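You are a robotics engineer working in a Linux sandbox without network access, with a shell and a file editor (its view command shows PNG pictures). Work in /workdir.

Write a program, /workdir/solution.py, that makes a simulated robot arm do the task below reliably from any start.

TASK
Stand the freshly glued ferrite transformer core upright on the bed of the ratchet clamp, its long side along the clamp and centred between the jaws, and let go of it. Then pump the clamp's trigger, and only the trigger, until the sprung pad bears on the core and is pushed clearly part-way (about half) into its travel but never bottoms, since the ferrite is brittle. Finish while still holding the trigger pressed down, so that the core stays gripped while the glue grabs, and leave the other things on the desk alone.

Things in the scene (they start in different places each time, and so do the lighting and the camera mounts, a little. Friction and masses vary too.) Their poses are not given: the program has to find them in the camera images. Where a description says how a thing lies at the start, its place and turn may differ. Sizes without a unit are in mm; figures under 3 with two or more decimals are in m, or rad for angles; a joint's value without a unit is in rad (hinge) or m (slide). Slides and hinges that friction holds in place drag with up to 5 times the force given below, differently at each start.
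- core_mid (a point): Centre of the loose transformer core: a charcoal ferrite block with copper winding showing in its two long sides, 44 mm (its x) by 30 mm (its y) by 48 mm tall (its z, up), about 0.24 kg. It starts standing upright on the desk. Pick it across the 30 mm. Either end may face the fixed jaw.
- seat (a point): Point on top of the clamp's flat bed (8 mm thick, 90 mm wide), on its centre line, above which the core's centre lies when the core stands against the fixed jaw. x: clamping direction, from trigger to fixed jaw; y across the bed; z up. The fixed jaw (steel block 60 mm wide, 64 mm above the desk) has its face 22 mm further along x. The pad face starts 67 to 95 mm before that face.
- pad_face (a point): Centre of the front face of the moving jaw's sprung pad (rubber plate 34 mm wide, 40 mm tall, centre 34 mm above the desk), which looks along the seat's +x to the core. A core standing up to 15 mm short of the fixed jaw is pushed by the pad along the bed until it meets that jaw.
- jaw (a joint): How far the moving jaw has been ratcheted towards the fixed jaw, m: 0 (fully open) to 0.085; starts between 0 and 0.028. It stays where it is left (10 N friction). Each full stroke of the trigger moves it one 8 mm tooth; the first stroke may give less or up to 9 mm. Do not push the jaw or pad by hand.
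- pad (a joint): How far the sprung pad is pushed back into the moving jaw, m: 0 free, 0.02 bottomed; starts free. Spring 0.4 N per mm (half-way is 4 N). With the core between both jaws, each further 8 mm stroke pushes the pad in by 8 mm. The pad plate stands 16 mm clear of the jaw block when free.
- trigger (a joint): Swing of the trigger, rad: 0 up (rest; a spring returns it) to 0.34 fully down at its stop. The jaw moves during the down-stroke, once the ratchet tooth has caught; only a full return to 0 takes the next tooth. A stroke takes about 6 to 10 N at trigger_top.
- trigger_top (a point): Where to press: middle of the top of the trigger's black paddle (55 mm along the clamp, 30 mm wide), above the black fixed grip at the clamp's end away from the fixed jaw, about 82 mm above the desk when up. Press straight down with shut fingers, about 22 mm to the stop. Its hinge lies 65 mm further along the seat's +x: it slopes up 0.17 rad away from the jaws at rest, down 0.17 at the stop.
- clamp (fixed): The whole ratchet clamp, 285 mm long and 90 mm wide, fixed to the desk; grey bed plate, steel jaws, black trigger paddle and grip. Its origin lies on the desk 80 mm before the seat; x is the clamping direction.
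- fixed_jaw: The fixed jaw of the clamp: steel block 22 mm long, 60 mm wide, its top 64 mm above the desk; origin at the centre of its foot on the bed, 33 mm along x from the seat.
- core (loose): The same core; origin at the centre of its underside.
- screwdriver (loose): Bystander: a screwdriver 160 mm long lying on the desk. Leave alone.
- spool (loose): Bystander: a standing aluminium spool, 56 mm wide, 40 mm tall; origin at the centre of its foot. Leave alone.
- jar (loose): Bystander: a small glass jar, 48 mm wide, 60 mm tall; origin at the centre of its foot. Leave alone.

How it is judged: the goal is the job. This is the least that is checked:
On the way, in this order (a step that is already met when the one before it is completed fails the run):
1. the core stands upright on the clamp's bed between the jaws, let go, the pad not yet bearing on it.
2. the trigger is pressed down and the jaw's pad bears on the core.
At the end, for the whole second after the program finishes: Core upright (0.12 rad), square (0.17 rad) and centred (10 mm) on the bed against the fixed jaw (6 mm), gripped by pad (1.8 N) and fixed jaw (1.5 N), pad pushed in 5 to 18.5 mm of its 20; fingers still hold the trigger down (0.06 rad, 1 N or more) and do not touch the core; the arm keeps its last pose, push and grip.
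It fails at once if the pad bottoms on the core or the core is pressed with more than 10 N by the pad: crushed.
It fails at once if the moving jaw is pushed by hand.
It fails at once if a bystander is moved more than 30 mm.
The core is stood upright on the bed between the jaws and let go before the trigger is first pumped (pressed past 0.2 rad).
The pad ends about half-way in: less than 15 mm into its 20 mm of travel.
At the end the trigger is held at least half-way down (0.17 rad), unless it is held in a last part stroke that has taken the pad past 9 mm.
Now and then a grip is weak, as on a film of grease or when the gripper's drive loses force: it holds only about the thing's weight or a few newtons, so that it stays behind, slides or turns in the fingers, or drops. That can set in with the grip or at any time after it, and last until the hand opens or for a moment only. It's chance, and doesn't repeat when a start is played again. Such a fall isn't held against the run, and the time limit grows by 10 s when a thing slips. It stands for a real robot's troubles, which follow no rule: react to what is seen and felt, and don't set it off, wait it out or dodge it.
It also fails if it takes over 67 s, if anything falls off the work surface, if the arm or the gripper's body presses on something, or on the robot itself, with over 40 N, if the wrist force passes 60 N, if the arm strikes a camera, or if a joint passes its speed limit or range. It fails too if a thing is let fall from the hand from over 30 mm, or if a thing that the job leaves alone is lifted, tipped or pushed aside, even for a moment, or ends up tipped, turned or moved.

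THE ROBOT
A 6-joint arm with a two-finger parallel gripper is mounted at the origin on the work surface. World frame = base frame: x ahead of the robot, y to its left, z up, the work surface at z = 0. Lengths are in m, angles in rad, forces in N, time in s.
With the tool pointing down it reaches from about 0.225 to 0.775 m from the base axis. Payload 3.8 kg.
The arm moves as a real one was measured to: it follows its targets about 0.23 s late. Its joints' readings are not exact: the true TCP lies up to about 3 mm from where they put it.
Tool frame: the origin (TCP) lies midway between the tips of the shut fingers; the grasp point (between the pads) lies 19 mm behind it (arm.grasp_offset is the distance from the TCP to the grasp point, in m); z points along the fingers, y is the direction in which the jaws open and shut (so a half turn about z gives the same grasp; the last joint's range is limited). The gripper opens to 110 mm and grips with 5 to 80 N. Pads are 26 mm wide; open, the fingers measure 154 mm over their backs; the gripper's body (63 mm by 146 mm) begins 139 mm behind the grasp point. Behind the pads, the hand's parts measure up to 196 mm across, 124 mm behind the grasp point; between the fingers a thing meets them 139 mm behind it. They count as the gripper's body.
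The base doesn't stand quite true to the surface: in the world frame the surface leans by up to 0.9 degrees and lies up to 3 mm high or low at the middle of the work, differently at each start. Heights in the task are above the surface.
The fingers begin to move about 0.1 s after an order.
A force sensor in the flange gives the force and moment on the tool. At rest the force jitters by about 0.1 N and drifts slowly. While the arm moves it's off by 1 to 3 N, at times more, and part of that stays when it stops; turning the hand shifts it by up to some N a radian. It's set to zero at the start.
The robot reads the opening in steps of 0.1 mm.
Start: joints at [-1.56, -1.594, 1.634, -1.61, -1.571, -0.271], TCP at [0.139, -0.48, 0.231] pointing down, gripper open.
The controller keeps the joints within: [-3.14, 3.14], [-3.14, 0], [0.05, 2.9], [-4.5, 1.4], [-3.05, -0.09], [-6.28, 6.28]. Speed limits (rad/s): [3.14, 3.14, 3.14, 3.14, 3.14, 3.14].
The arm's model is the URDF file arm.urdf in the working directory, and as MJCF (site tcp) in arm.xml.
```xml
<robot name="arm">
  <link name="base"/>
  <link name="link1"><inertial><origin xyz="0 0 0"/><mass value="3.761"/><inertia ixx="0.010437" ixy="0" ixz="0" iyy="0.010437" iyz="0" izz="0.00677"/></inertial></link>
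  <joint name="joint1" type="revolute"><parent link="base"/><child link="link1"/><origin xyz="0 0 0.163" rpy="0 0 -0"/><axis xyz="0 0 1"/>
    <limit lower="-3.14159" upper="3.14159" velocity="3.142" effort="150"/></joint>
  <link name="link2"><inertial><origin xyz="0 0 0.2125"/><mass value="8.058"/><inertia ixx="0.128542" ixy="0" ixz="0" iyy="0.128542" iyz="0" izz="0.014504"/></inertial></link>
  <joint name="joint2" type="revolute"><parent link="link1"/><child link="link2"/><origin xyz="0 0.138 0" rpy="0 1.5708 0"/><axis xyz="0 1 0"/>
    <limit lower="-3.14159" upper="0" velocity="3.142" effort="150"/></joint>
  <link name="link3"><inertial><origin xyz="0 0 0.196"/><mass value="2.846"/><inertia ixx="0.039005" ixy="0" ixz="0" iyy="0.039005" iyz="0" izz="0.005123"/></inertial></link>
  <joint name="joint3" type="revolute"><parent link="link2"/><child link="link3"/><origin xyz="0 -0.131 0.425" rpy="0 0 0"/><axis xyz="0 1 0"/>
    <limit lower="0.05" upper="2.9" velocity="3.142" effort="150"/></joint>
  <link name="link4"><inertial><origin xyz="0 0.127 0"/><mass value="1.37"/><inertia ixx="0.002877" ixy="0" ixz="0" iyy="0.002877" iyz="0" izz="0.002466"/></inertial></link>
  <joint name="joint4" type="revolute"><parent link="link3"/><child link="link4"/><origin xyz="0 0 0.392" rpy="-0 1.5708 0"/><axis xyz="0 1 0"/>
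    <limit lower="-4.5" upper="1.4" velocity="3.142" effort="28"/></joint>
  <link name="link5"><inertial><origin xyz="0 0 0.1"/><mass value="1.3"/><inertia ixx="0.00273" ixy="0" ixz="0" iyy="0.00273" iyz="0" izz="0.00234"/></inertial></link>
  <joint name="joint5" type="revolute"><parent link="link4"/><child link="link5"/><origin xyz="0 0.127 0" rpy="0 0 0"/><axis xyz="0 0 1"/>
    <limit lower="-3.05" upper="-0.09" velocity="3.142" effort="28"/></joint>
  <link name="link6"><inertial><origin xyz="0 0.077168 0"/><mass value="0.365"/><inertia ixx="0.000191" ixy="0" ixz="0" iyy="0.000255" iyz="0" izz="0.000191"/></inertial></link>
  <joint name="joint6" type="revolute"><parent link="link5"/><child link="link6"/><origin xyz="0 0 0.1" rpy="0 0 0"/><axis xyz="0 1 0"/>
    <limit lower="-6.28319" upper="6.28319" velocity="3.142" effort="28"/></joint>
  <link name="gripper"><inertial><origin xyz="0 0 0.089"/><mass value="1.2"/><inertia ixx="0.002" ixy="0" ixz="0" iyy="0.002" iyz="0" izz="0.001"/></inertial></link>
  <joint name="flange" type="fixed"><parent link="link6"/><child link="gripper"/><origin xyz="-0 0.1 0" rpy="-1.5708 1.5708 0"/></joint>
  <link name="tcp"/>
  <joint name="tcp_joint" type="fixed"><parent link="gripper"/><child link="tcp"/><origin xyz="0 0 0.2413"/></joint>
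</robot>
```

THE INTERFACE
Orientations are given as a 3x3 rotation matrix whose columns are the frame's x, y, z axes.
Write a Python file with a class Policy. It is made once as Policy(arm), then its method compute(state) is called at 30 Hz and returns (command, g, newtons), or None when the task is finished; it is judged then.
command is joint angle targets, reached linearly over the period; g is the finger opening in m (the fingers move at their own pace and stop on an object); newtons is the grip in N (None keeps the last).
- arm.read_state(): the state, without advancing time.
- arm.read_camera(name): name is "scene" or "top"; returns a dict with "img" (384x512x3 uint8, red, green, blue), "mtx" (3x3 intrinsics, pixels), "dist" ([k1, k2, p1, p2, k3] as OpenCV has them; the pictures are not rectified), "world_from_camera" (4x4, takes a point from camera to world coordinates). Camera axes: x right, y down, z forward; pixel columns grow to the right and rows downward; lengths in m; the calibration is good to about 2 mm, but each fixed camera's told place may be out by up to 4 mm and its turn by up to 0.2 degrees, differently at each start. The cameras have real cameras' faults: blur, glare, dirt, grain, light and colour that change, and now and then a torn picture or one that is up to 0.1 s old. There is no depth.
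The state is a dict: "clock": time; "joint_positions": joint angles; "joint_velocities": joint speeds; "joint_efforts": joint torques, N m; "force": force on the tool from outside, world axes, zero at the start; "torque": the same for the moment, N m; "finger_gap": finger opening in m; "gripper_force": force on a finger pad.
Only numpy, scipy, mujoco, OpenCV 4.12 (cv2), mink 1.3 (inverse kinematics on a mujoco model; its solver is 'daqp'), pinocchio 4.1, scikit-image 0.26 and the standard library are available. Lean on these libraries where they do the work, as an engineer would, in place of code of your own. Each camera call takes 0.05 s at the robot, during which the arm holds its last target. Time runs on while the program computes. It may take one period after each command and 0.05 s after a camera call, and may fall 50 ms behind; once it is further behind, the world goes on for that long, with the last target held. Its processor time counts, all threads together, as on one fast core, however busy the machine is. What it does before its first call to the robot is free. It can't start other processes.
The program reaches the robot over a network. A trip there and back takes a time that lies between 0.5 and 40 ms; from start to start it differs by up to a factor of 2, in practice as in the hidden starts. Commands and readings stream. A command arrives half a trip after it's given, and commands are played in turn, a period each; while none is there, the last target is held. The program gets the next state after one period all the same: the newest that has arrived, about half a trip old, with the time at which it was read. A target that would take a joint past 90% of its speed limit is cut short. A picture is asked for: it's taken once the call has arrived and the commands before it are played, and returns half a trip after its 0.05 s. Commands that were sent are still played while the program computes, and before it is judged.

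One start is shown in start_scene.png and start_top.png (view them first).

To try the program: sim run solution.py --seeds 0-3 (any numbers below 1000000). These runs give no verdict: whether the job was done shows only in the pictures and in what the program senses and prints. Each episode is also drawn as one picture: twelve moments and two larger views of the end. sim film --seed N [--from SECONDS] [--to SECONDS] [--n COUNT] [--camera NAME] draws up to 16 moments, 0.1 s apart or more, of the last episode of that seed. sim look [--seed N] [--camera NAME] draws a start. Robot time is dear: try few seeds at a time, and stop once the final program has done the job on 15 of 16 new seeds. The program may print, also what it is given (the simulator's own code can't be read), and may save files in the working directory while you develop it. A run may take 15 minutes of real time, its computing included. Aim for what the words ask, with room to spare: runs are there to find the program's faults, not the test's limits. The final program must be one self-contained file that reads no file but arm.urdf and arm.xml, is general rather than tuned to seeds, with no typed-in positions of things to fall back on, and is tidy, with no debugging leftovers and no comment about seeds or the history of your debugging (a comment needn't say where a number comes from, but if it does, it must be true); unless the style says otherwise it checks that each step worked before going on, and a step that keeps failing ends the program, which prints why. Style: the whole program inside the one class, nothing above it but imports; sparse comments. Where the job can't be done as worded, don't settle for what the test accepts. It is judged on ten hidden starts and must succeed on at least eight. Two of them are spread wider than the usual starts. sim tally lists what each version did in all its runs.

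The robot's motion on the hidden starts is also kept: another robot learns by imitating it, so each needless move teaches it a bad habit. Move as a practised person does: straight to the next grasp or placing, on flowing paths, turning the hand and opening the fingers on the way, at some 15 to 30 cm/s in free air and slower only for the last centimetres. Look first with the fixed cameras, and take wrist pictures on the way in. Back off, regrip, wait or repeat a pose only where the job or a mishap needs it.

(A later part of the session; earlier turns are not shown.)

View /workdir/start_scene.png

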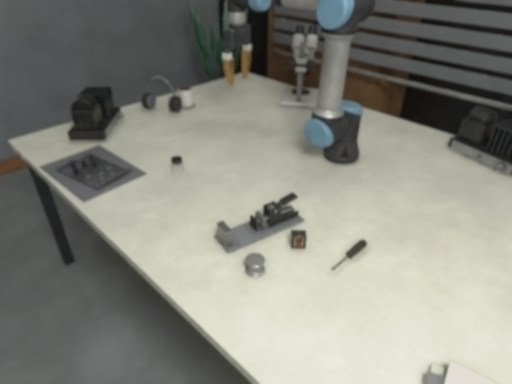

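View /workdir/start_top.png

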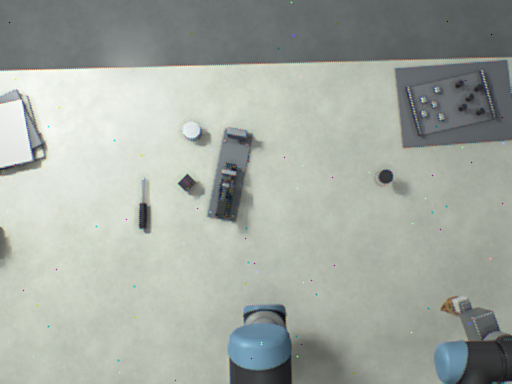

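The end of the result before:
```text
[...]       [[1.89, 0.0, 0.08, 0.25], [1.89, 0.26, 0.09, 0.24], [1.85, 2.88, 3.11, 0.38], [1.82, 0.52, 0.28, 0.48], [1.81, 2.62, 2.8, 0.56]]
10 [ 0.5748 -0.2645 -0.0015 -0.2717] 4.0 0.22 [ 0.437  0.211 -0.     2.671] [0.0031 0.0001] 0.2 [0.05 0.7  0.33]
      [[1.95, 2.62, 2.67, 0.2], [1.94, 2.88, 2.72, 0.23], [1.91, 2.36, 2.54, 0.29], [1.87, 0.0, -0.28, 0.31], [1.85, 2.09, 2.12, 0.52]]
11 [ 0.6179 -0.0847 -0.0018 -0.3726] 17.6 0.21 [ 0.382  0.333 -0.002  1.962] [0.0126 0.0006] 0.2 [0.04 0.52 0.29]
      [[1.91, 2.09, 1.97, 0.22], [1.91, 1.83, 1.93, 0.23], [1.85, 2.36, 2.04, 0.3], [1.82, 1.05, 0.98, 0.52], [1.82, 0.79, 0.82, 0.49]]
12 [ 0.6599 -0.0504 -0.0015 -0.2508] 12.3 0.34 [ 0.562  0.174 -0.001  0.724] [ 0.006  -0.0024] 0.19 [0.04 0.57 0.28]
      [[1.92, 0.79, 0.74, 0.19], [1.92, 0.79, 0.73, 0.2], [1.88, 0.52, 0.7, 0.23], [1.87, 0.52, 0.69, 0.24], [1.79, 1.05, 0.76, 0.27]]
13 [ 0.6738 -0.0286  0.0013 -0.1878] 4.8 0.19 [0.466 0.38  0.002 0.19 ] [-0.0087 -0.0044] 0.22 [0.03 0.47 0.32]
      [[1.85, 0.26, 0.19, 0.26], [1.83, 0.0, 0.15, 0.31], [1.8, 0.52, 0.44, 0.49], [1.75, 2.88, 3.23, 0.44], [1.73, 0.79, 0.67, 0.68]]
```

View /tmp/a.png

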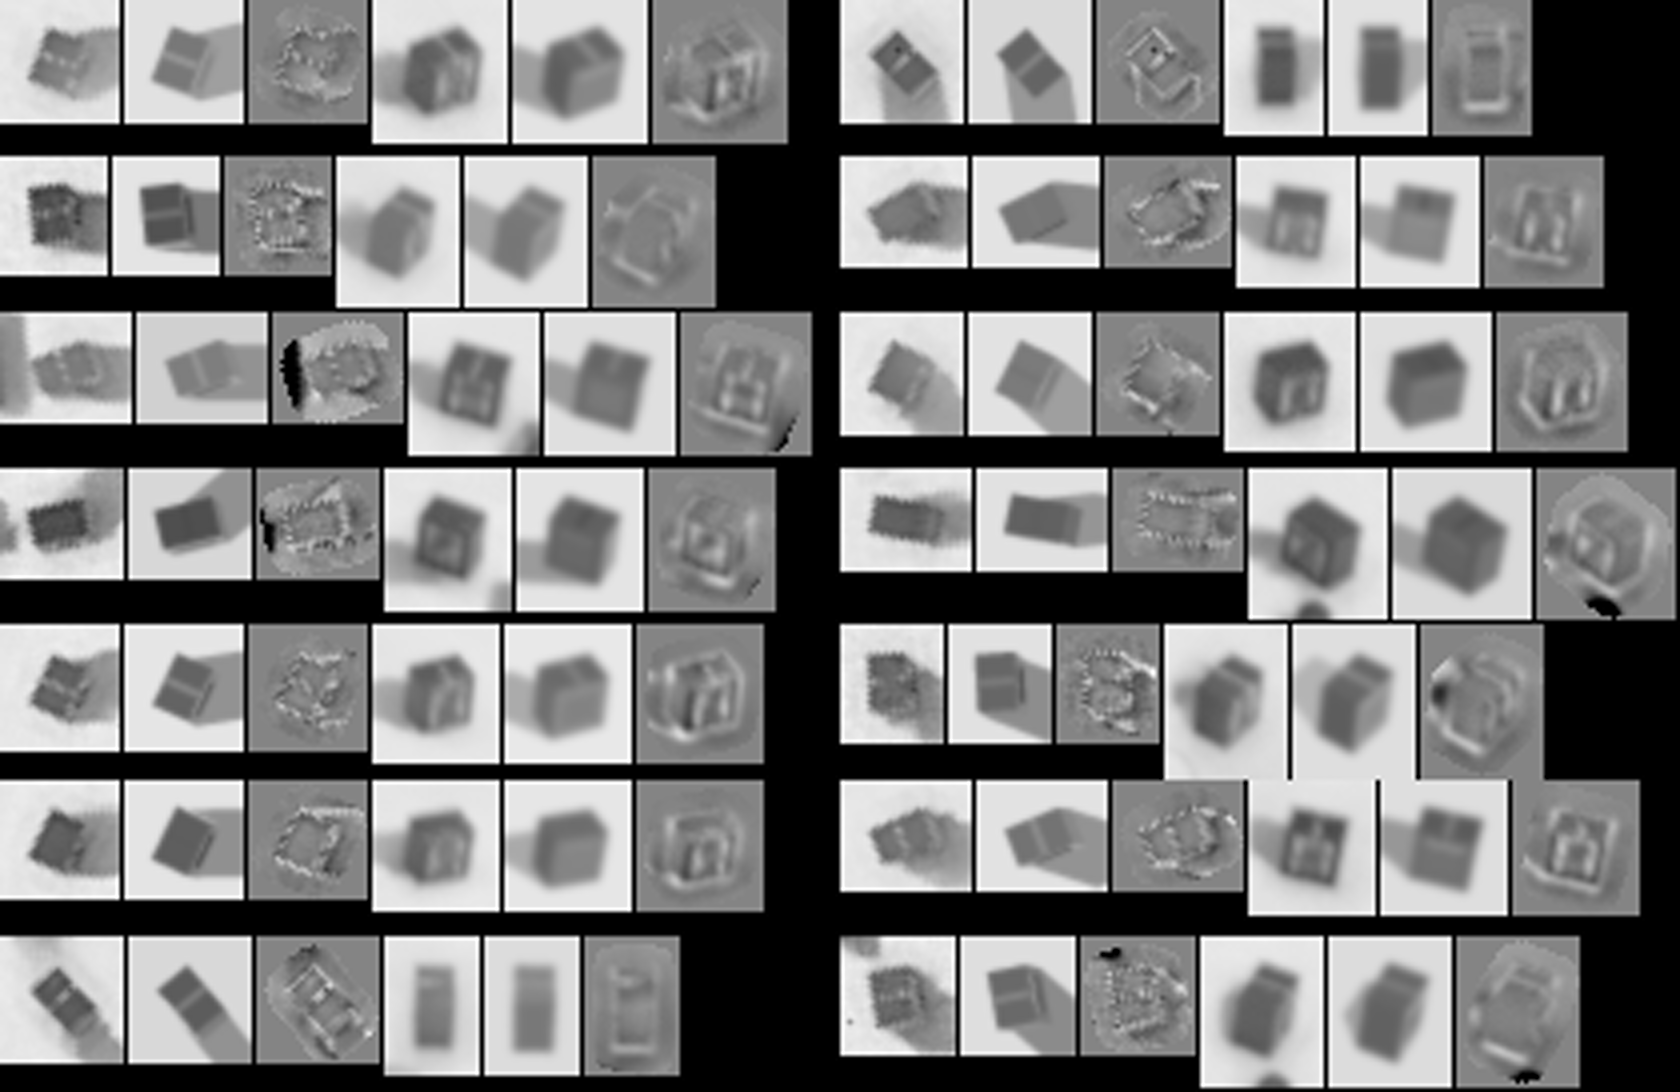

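```bash
cd /workdir; cat > devtail.py <<'E'


import pickle, time
class _Arm:
    def __init__(s, arm, log): s.a, s.log = arm, log; s.grasp_offset = arm.grasp_offset
    def read_state(s): return s.a.read_state()
    def read_camera(s, n):
        c = s.a.read_camera(n); s.log['shots'].append((len(s.log['steps']), n, c)); return c
_Base = Policy
class Policy(_Base):
    def __init__(s, arm):
        s.log = dict(shots=[], steps=[], notes=[])
        super().__init__(_Arm(arm, s.log))
    def compute(s, st):
        try:
            r = super().compute(st)
        except Exception:
            import traceback; print(traceback.format_exc()); r = None
        s.log['steps'].append(np.r_[st['clock'], s.target, s.hand(), st['force'], st['torque'], st['finger_gap'], st['gripper_force'], s.gap])
        if r is None:
            s.log['attrs'] = {k: v for k, v in vars(s).items() if isinstance(v, (np.ndarray, float, int))}
            f = f'data/run_{time.time_ns()}.pkl'; pickle.dump(s.log, open(f, 'wb')); print('LOG', f)
        return r
E
cat > go.sh <<'E'
#!/bin/bash
# go.sh seeds tag
cat ${3:-solution.py} devtail.py > dev.py
sim run dev.py --seeds $1 > last.txt; cat last.txt
awk -v t=$2 '/^seed/{s=$2; sub(":","",s)} /LOG/{system("mv " $2 " data/" t s ".pkl")}' last.txt
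E
chmod +x go.sh; time ./go.sh 2-3 a; ls pics
```

```text
seed 2: ran (44.19 s, 0.23 s of it while the program computed)
  peaks (forces smoothed over 0.04 s; joint_speed as a share of its limit): {'wrist_N': 49.11, 'joint_speed': 0.3}
  printed:
    LOG data/run_1799216799405496695.pkl
seed 3: ran (48.41 s, 0.18 s of it while the program computed)
  peaks (forces smoothed over 0.04 s; joint_speed as a share of its limit): {'wrist_N': 47.74, 'joint_speed': 0.46}
  printed:
    LOG data/run_1799216806206254544.pkl
seed 2 drawn, picture: /workdir/pics/film_16_2.png
seed 3 drawn, picture: /workdir/pics/film_16_3.png
2 run
film_16_2.png
film_16_3.png
look_1.png
part_0_2.png

real	2m17.152s
user	0m0.056s
sys	0m0.042s
```

View /workdir/pics/film_16_2.png

```bash
cd /workdir; cat > plot.py <<'E'
import cv2,numpy as np,pickle,sys
COL=[(200,0,0),(0,140,0),(0,0,220),(160,0,160),(0,150,200),(130,130,0),(0,0,0),(120,120,120),(255,120,120),(60,220,60)]
def plot(series,w=1800,h=330,title='',yl=None):
    im=np.full((h,w,3),255,np.uint8)
    X=np.concatenate([s[0] for s in series]);Y=np.concatenate([s[1] for s in series])
    x0,x1=X.min(),X.max();y0,y1=yl or (Y.min(),Y.max()+1e-9)
    f=lambda x,y:np.c_[50+(np.asarray(x)-x0)/(x1-x0)*(w-60),h-20-(np.asarray(y)-y0)/(y1-y0)*(h-35)].astype(np.int32)
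    def ticks(a,b,n):
        s=(b-a)/n;e=10**np.floor(np.log10(s));s=e*min(k for k in (1,2,5,10) if k*e>=s);return np.arange(np.ceil(a/s)*s,b,s)
    for x in ticks(x0,x1,w//60): p=f([x,x],[y0,y1]);cv2.line(im,tuple(p[0]),tuple(p[1]),(225,)*3);cv2.putText(im,f'{x:.4g}',(p[0][0]-8,h-5),0,.4,0)
    for y in ticks(y0,y1,h//25): p=f([x0,x1],[y,y]);cv2.line(im,tuple(p[0]),tuple(p[1]),(225,)*3);cv2.putText(im,f'{y:.4g}',(2,p[0][1]+4),0,.4,0)
    for k,(x,y) in enumerate(series): cv2.polylines(im,[f(x,y)],False,COL[k%10],1,cv2.LINE_AA)
    cv2.putText(im,title,(60,12),0,.45,0);return im
def L(n): d=pickle.load(open(f'data/{n}.pkl','rb')); return d,np.array(d['steps'])
if __name__=='__main__':
    d,a=L(sys.argv[1]); 
    if len(sys.argv)>2: a=a[(a[:,0]>float(sys.argv[2]))&(a[:,0]<float(sys.argv[3]))]
    t=a[:,0]
    cv2.imwrite('/tmp/p.png',np.vstack([plot([(t,a[:,3]*1e3),(t,a[:,7]*1e3)],title='z',yl=(0,140)),plot([(t,a[:,9+i]) for i in range(3)],title='F',yl=(-8,min(30,a[:,11].max()+1))),plot([(t,a[:,15]*1e3),(t,a[:,16]),(t,a[:,17]*1e3)],title='gap, grip',h=220),plot([(t[1:],np.linalg.norm(np.diff(a[:,5:8],axis=0),axis=1)/np.diff(t).clip(.02))],title='speed',h=160)]))
E
python3 plot.py a2 0 26
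```

View /tmp/p.png

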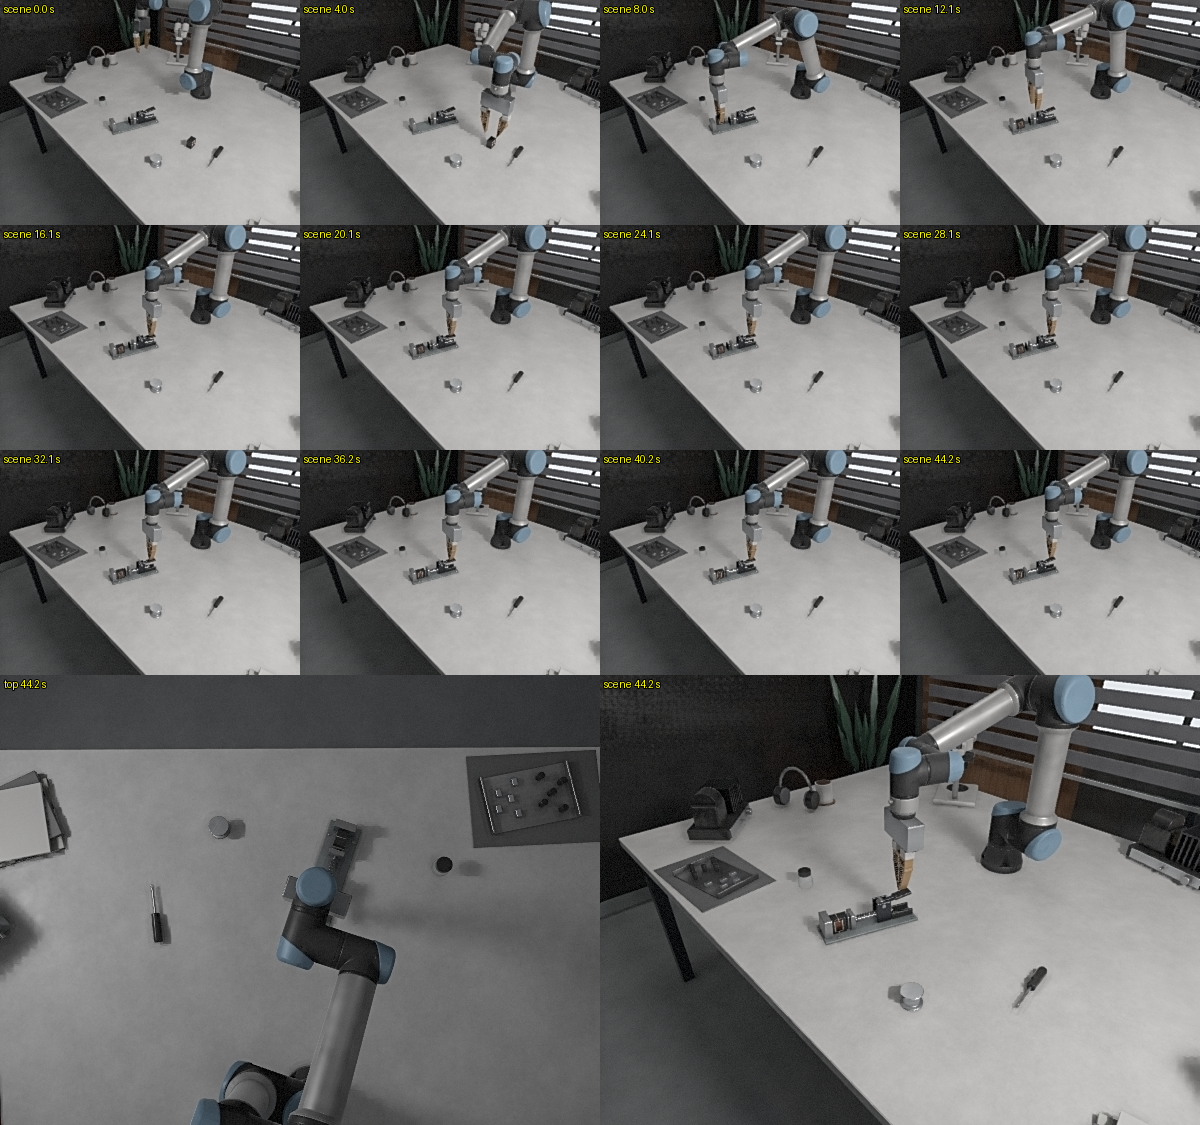

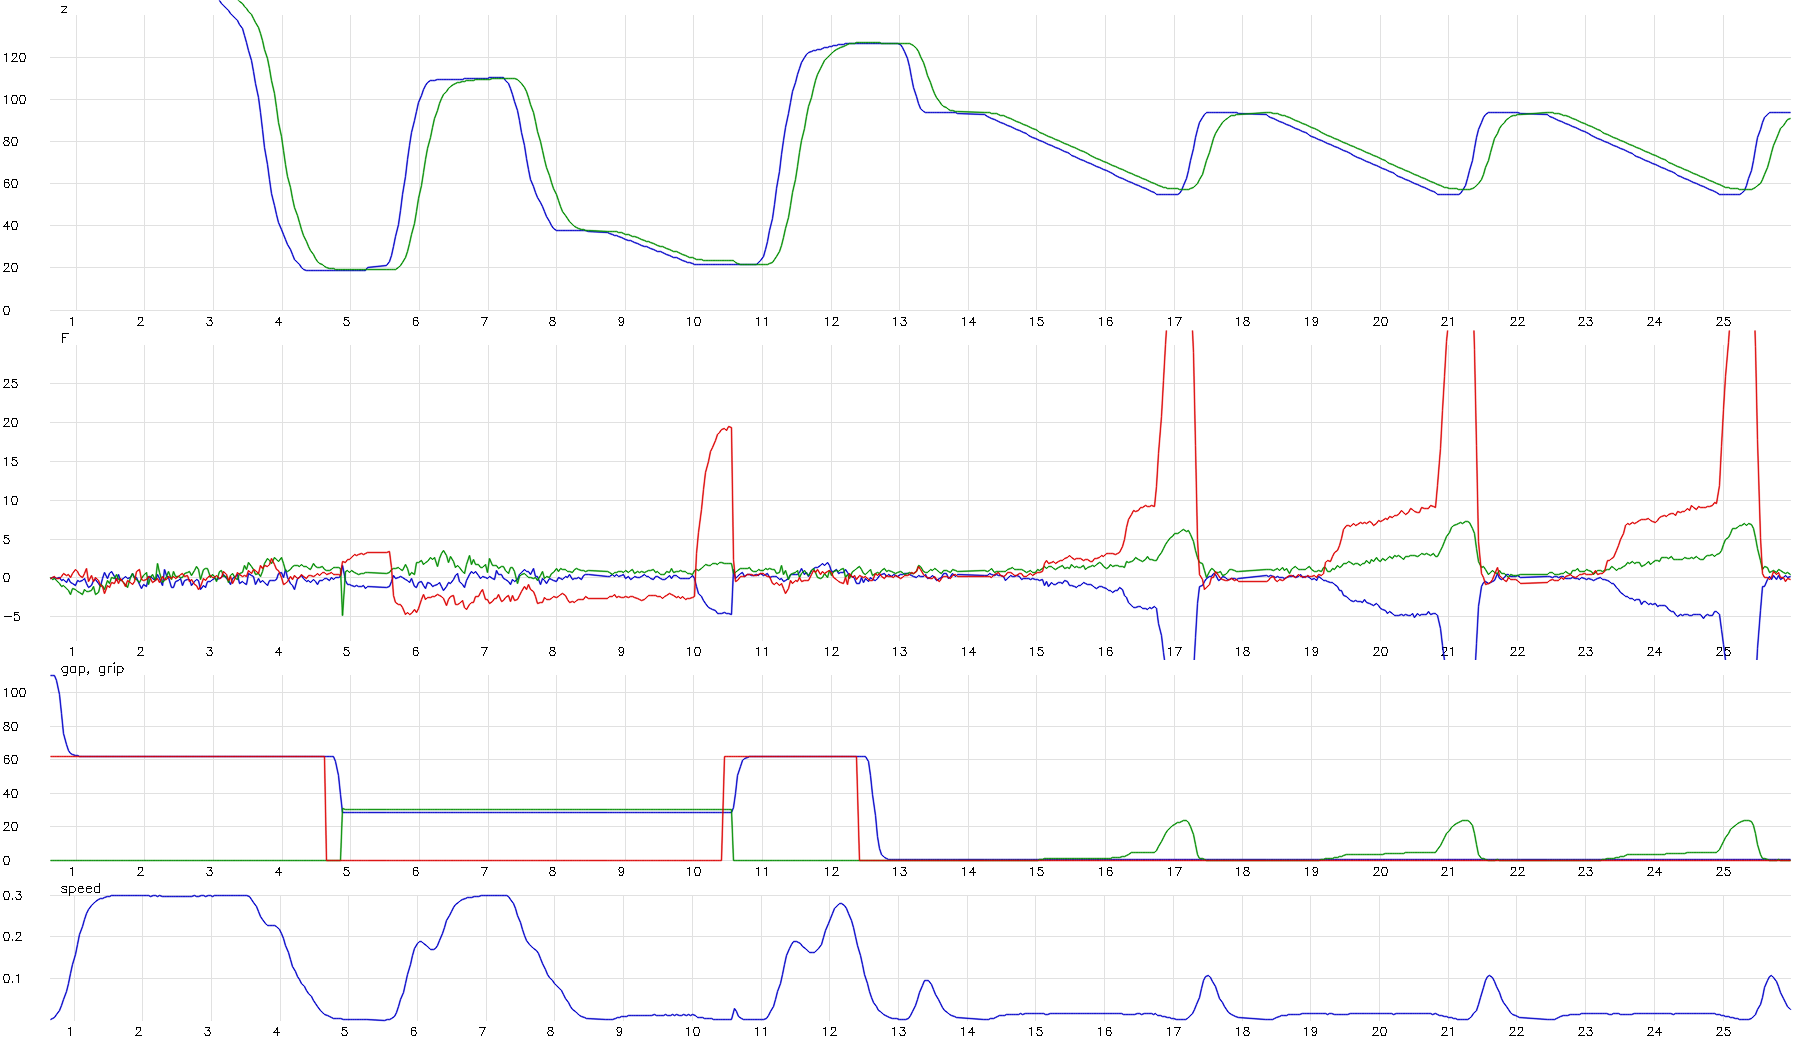

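```bash
cd /workdir; cat > strokes.py <<'E'
from plot import *
out=[]
for n in sys.argv[1:]:
    d,a=L(n); idx=sorted({s[0] for s in d['shots']}); print(idx, d['attrs']['jaw'], a[idx[2],15])
    S=[]
    for i,j in zip(idx[3:],idx[4:]):
        b=a[i:j]; b=b[:b[:,7].argmin()]; b=b[b[:,7]<.088]; S.append((-b[:,7]*1e3,b[:,11]-a[i,11]))
    out.append(plot(S,h=520,yl=(-1,16),title=n))
cv2.imwrite('/tmp/p.png',np.vstack(out))
rows=[]
for n in sys.argv[1:]:
    d,a=L(n); idx=sorted({s[0] for s in d['shots']}); c=d['attrs']['clamp']
    for cam in ('top','scene'):
        r=[]
        for i in [idx[0]]+idx[2:4]+idx[-4:]:
            sh=[s[2] for s in d['shots'] if s[0]==i and s[1]==cam]; im=np.mean([s['img'] for s in sh],0)
            p=sh[0]['mtx']@(np.linalg.inv(sh[0]['world_from_camera'])@np.r_[c[0]-.03,c[1],.04,1])[:3]; u=(p[:2]/p[2]).astype(int)
            im=im[u[1]-28:u[1]+28,u[0]-28:u[0]+28,::-1]; r.append((im/np.percentile(im,85,axis=(0,1))).clip(0,1.1)**.7*230)
        rows.append(np.hstack(r))
cv2.imwrite('/tmp/a.png',cv2.resize(np.vstack(rows).astype(np.uint8),None,fx=5,fy=5,interpolation=cv2.INTER_CUBIC))
E
python3 strokes.py a2 a3
```

View /tmp/p.png

View /tmp/a.png

```text
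[0, 140, 229, 383, 495, 607, 719, 831, 943, 1055, 1167] 0.007272709137171942 0.028359
[0, 131, 229, 372, 487, 602, 717, 832, 947, 1062, 1177, 1292] -0.0028686415807482922 0.028222
```

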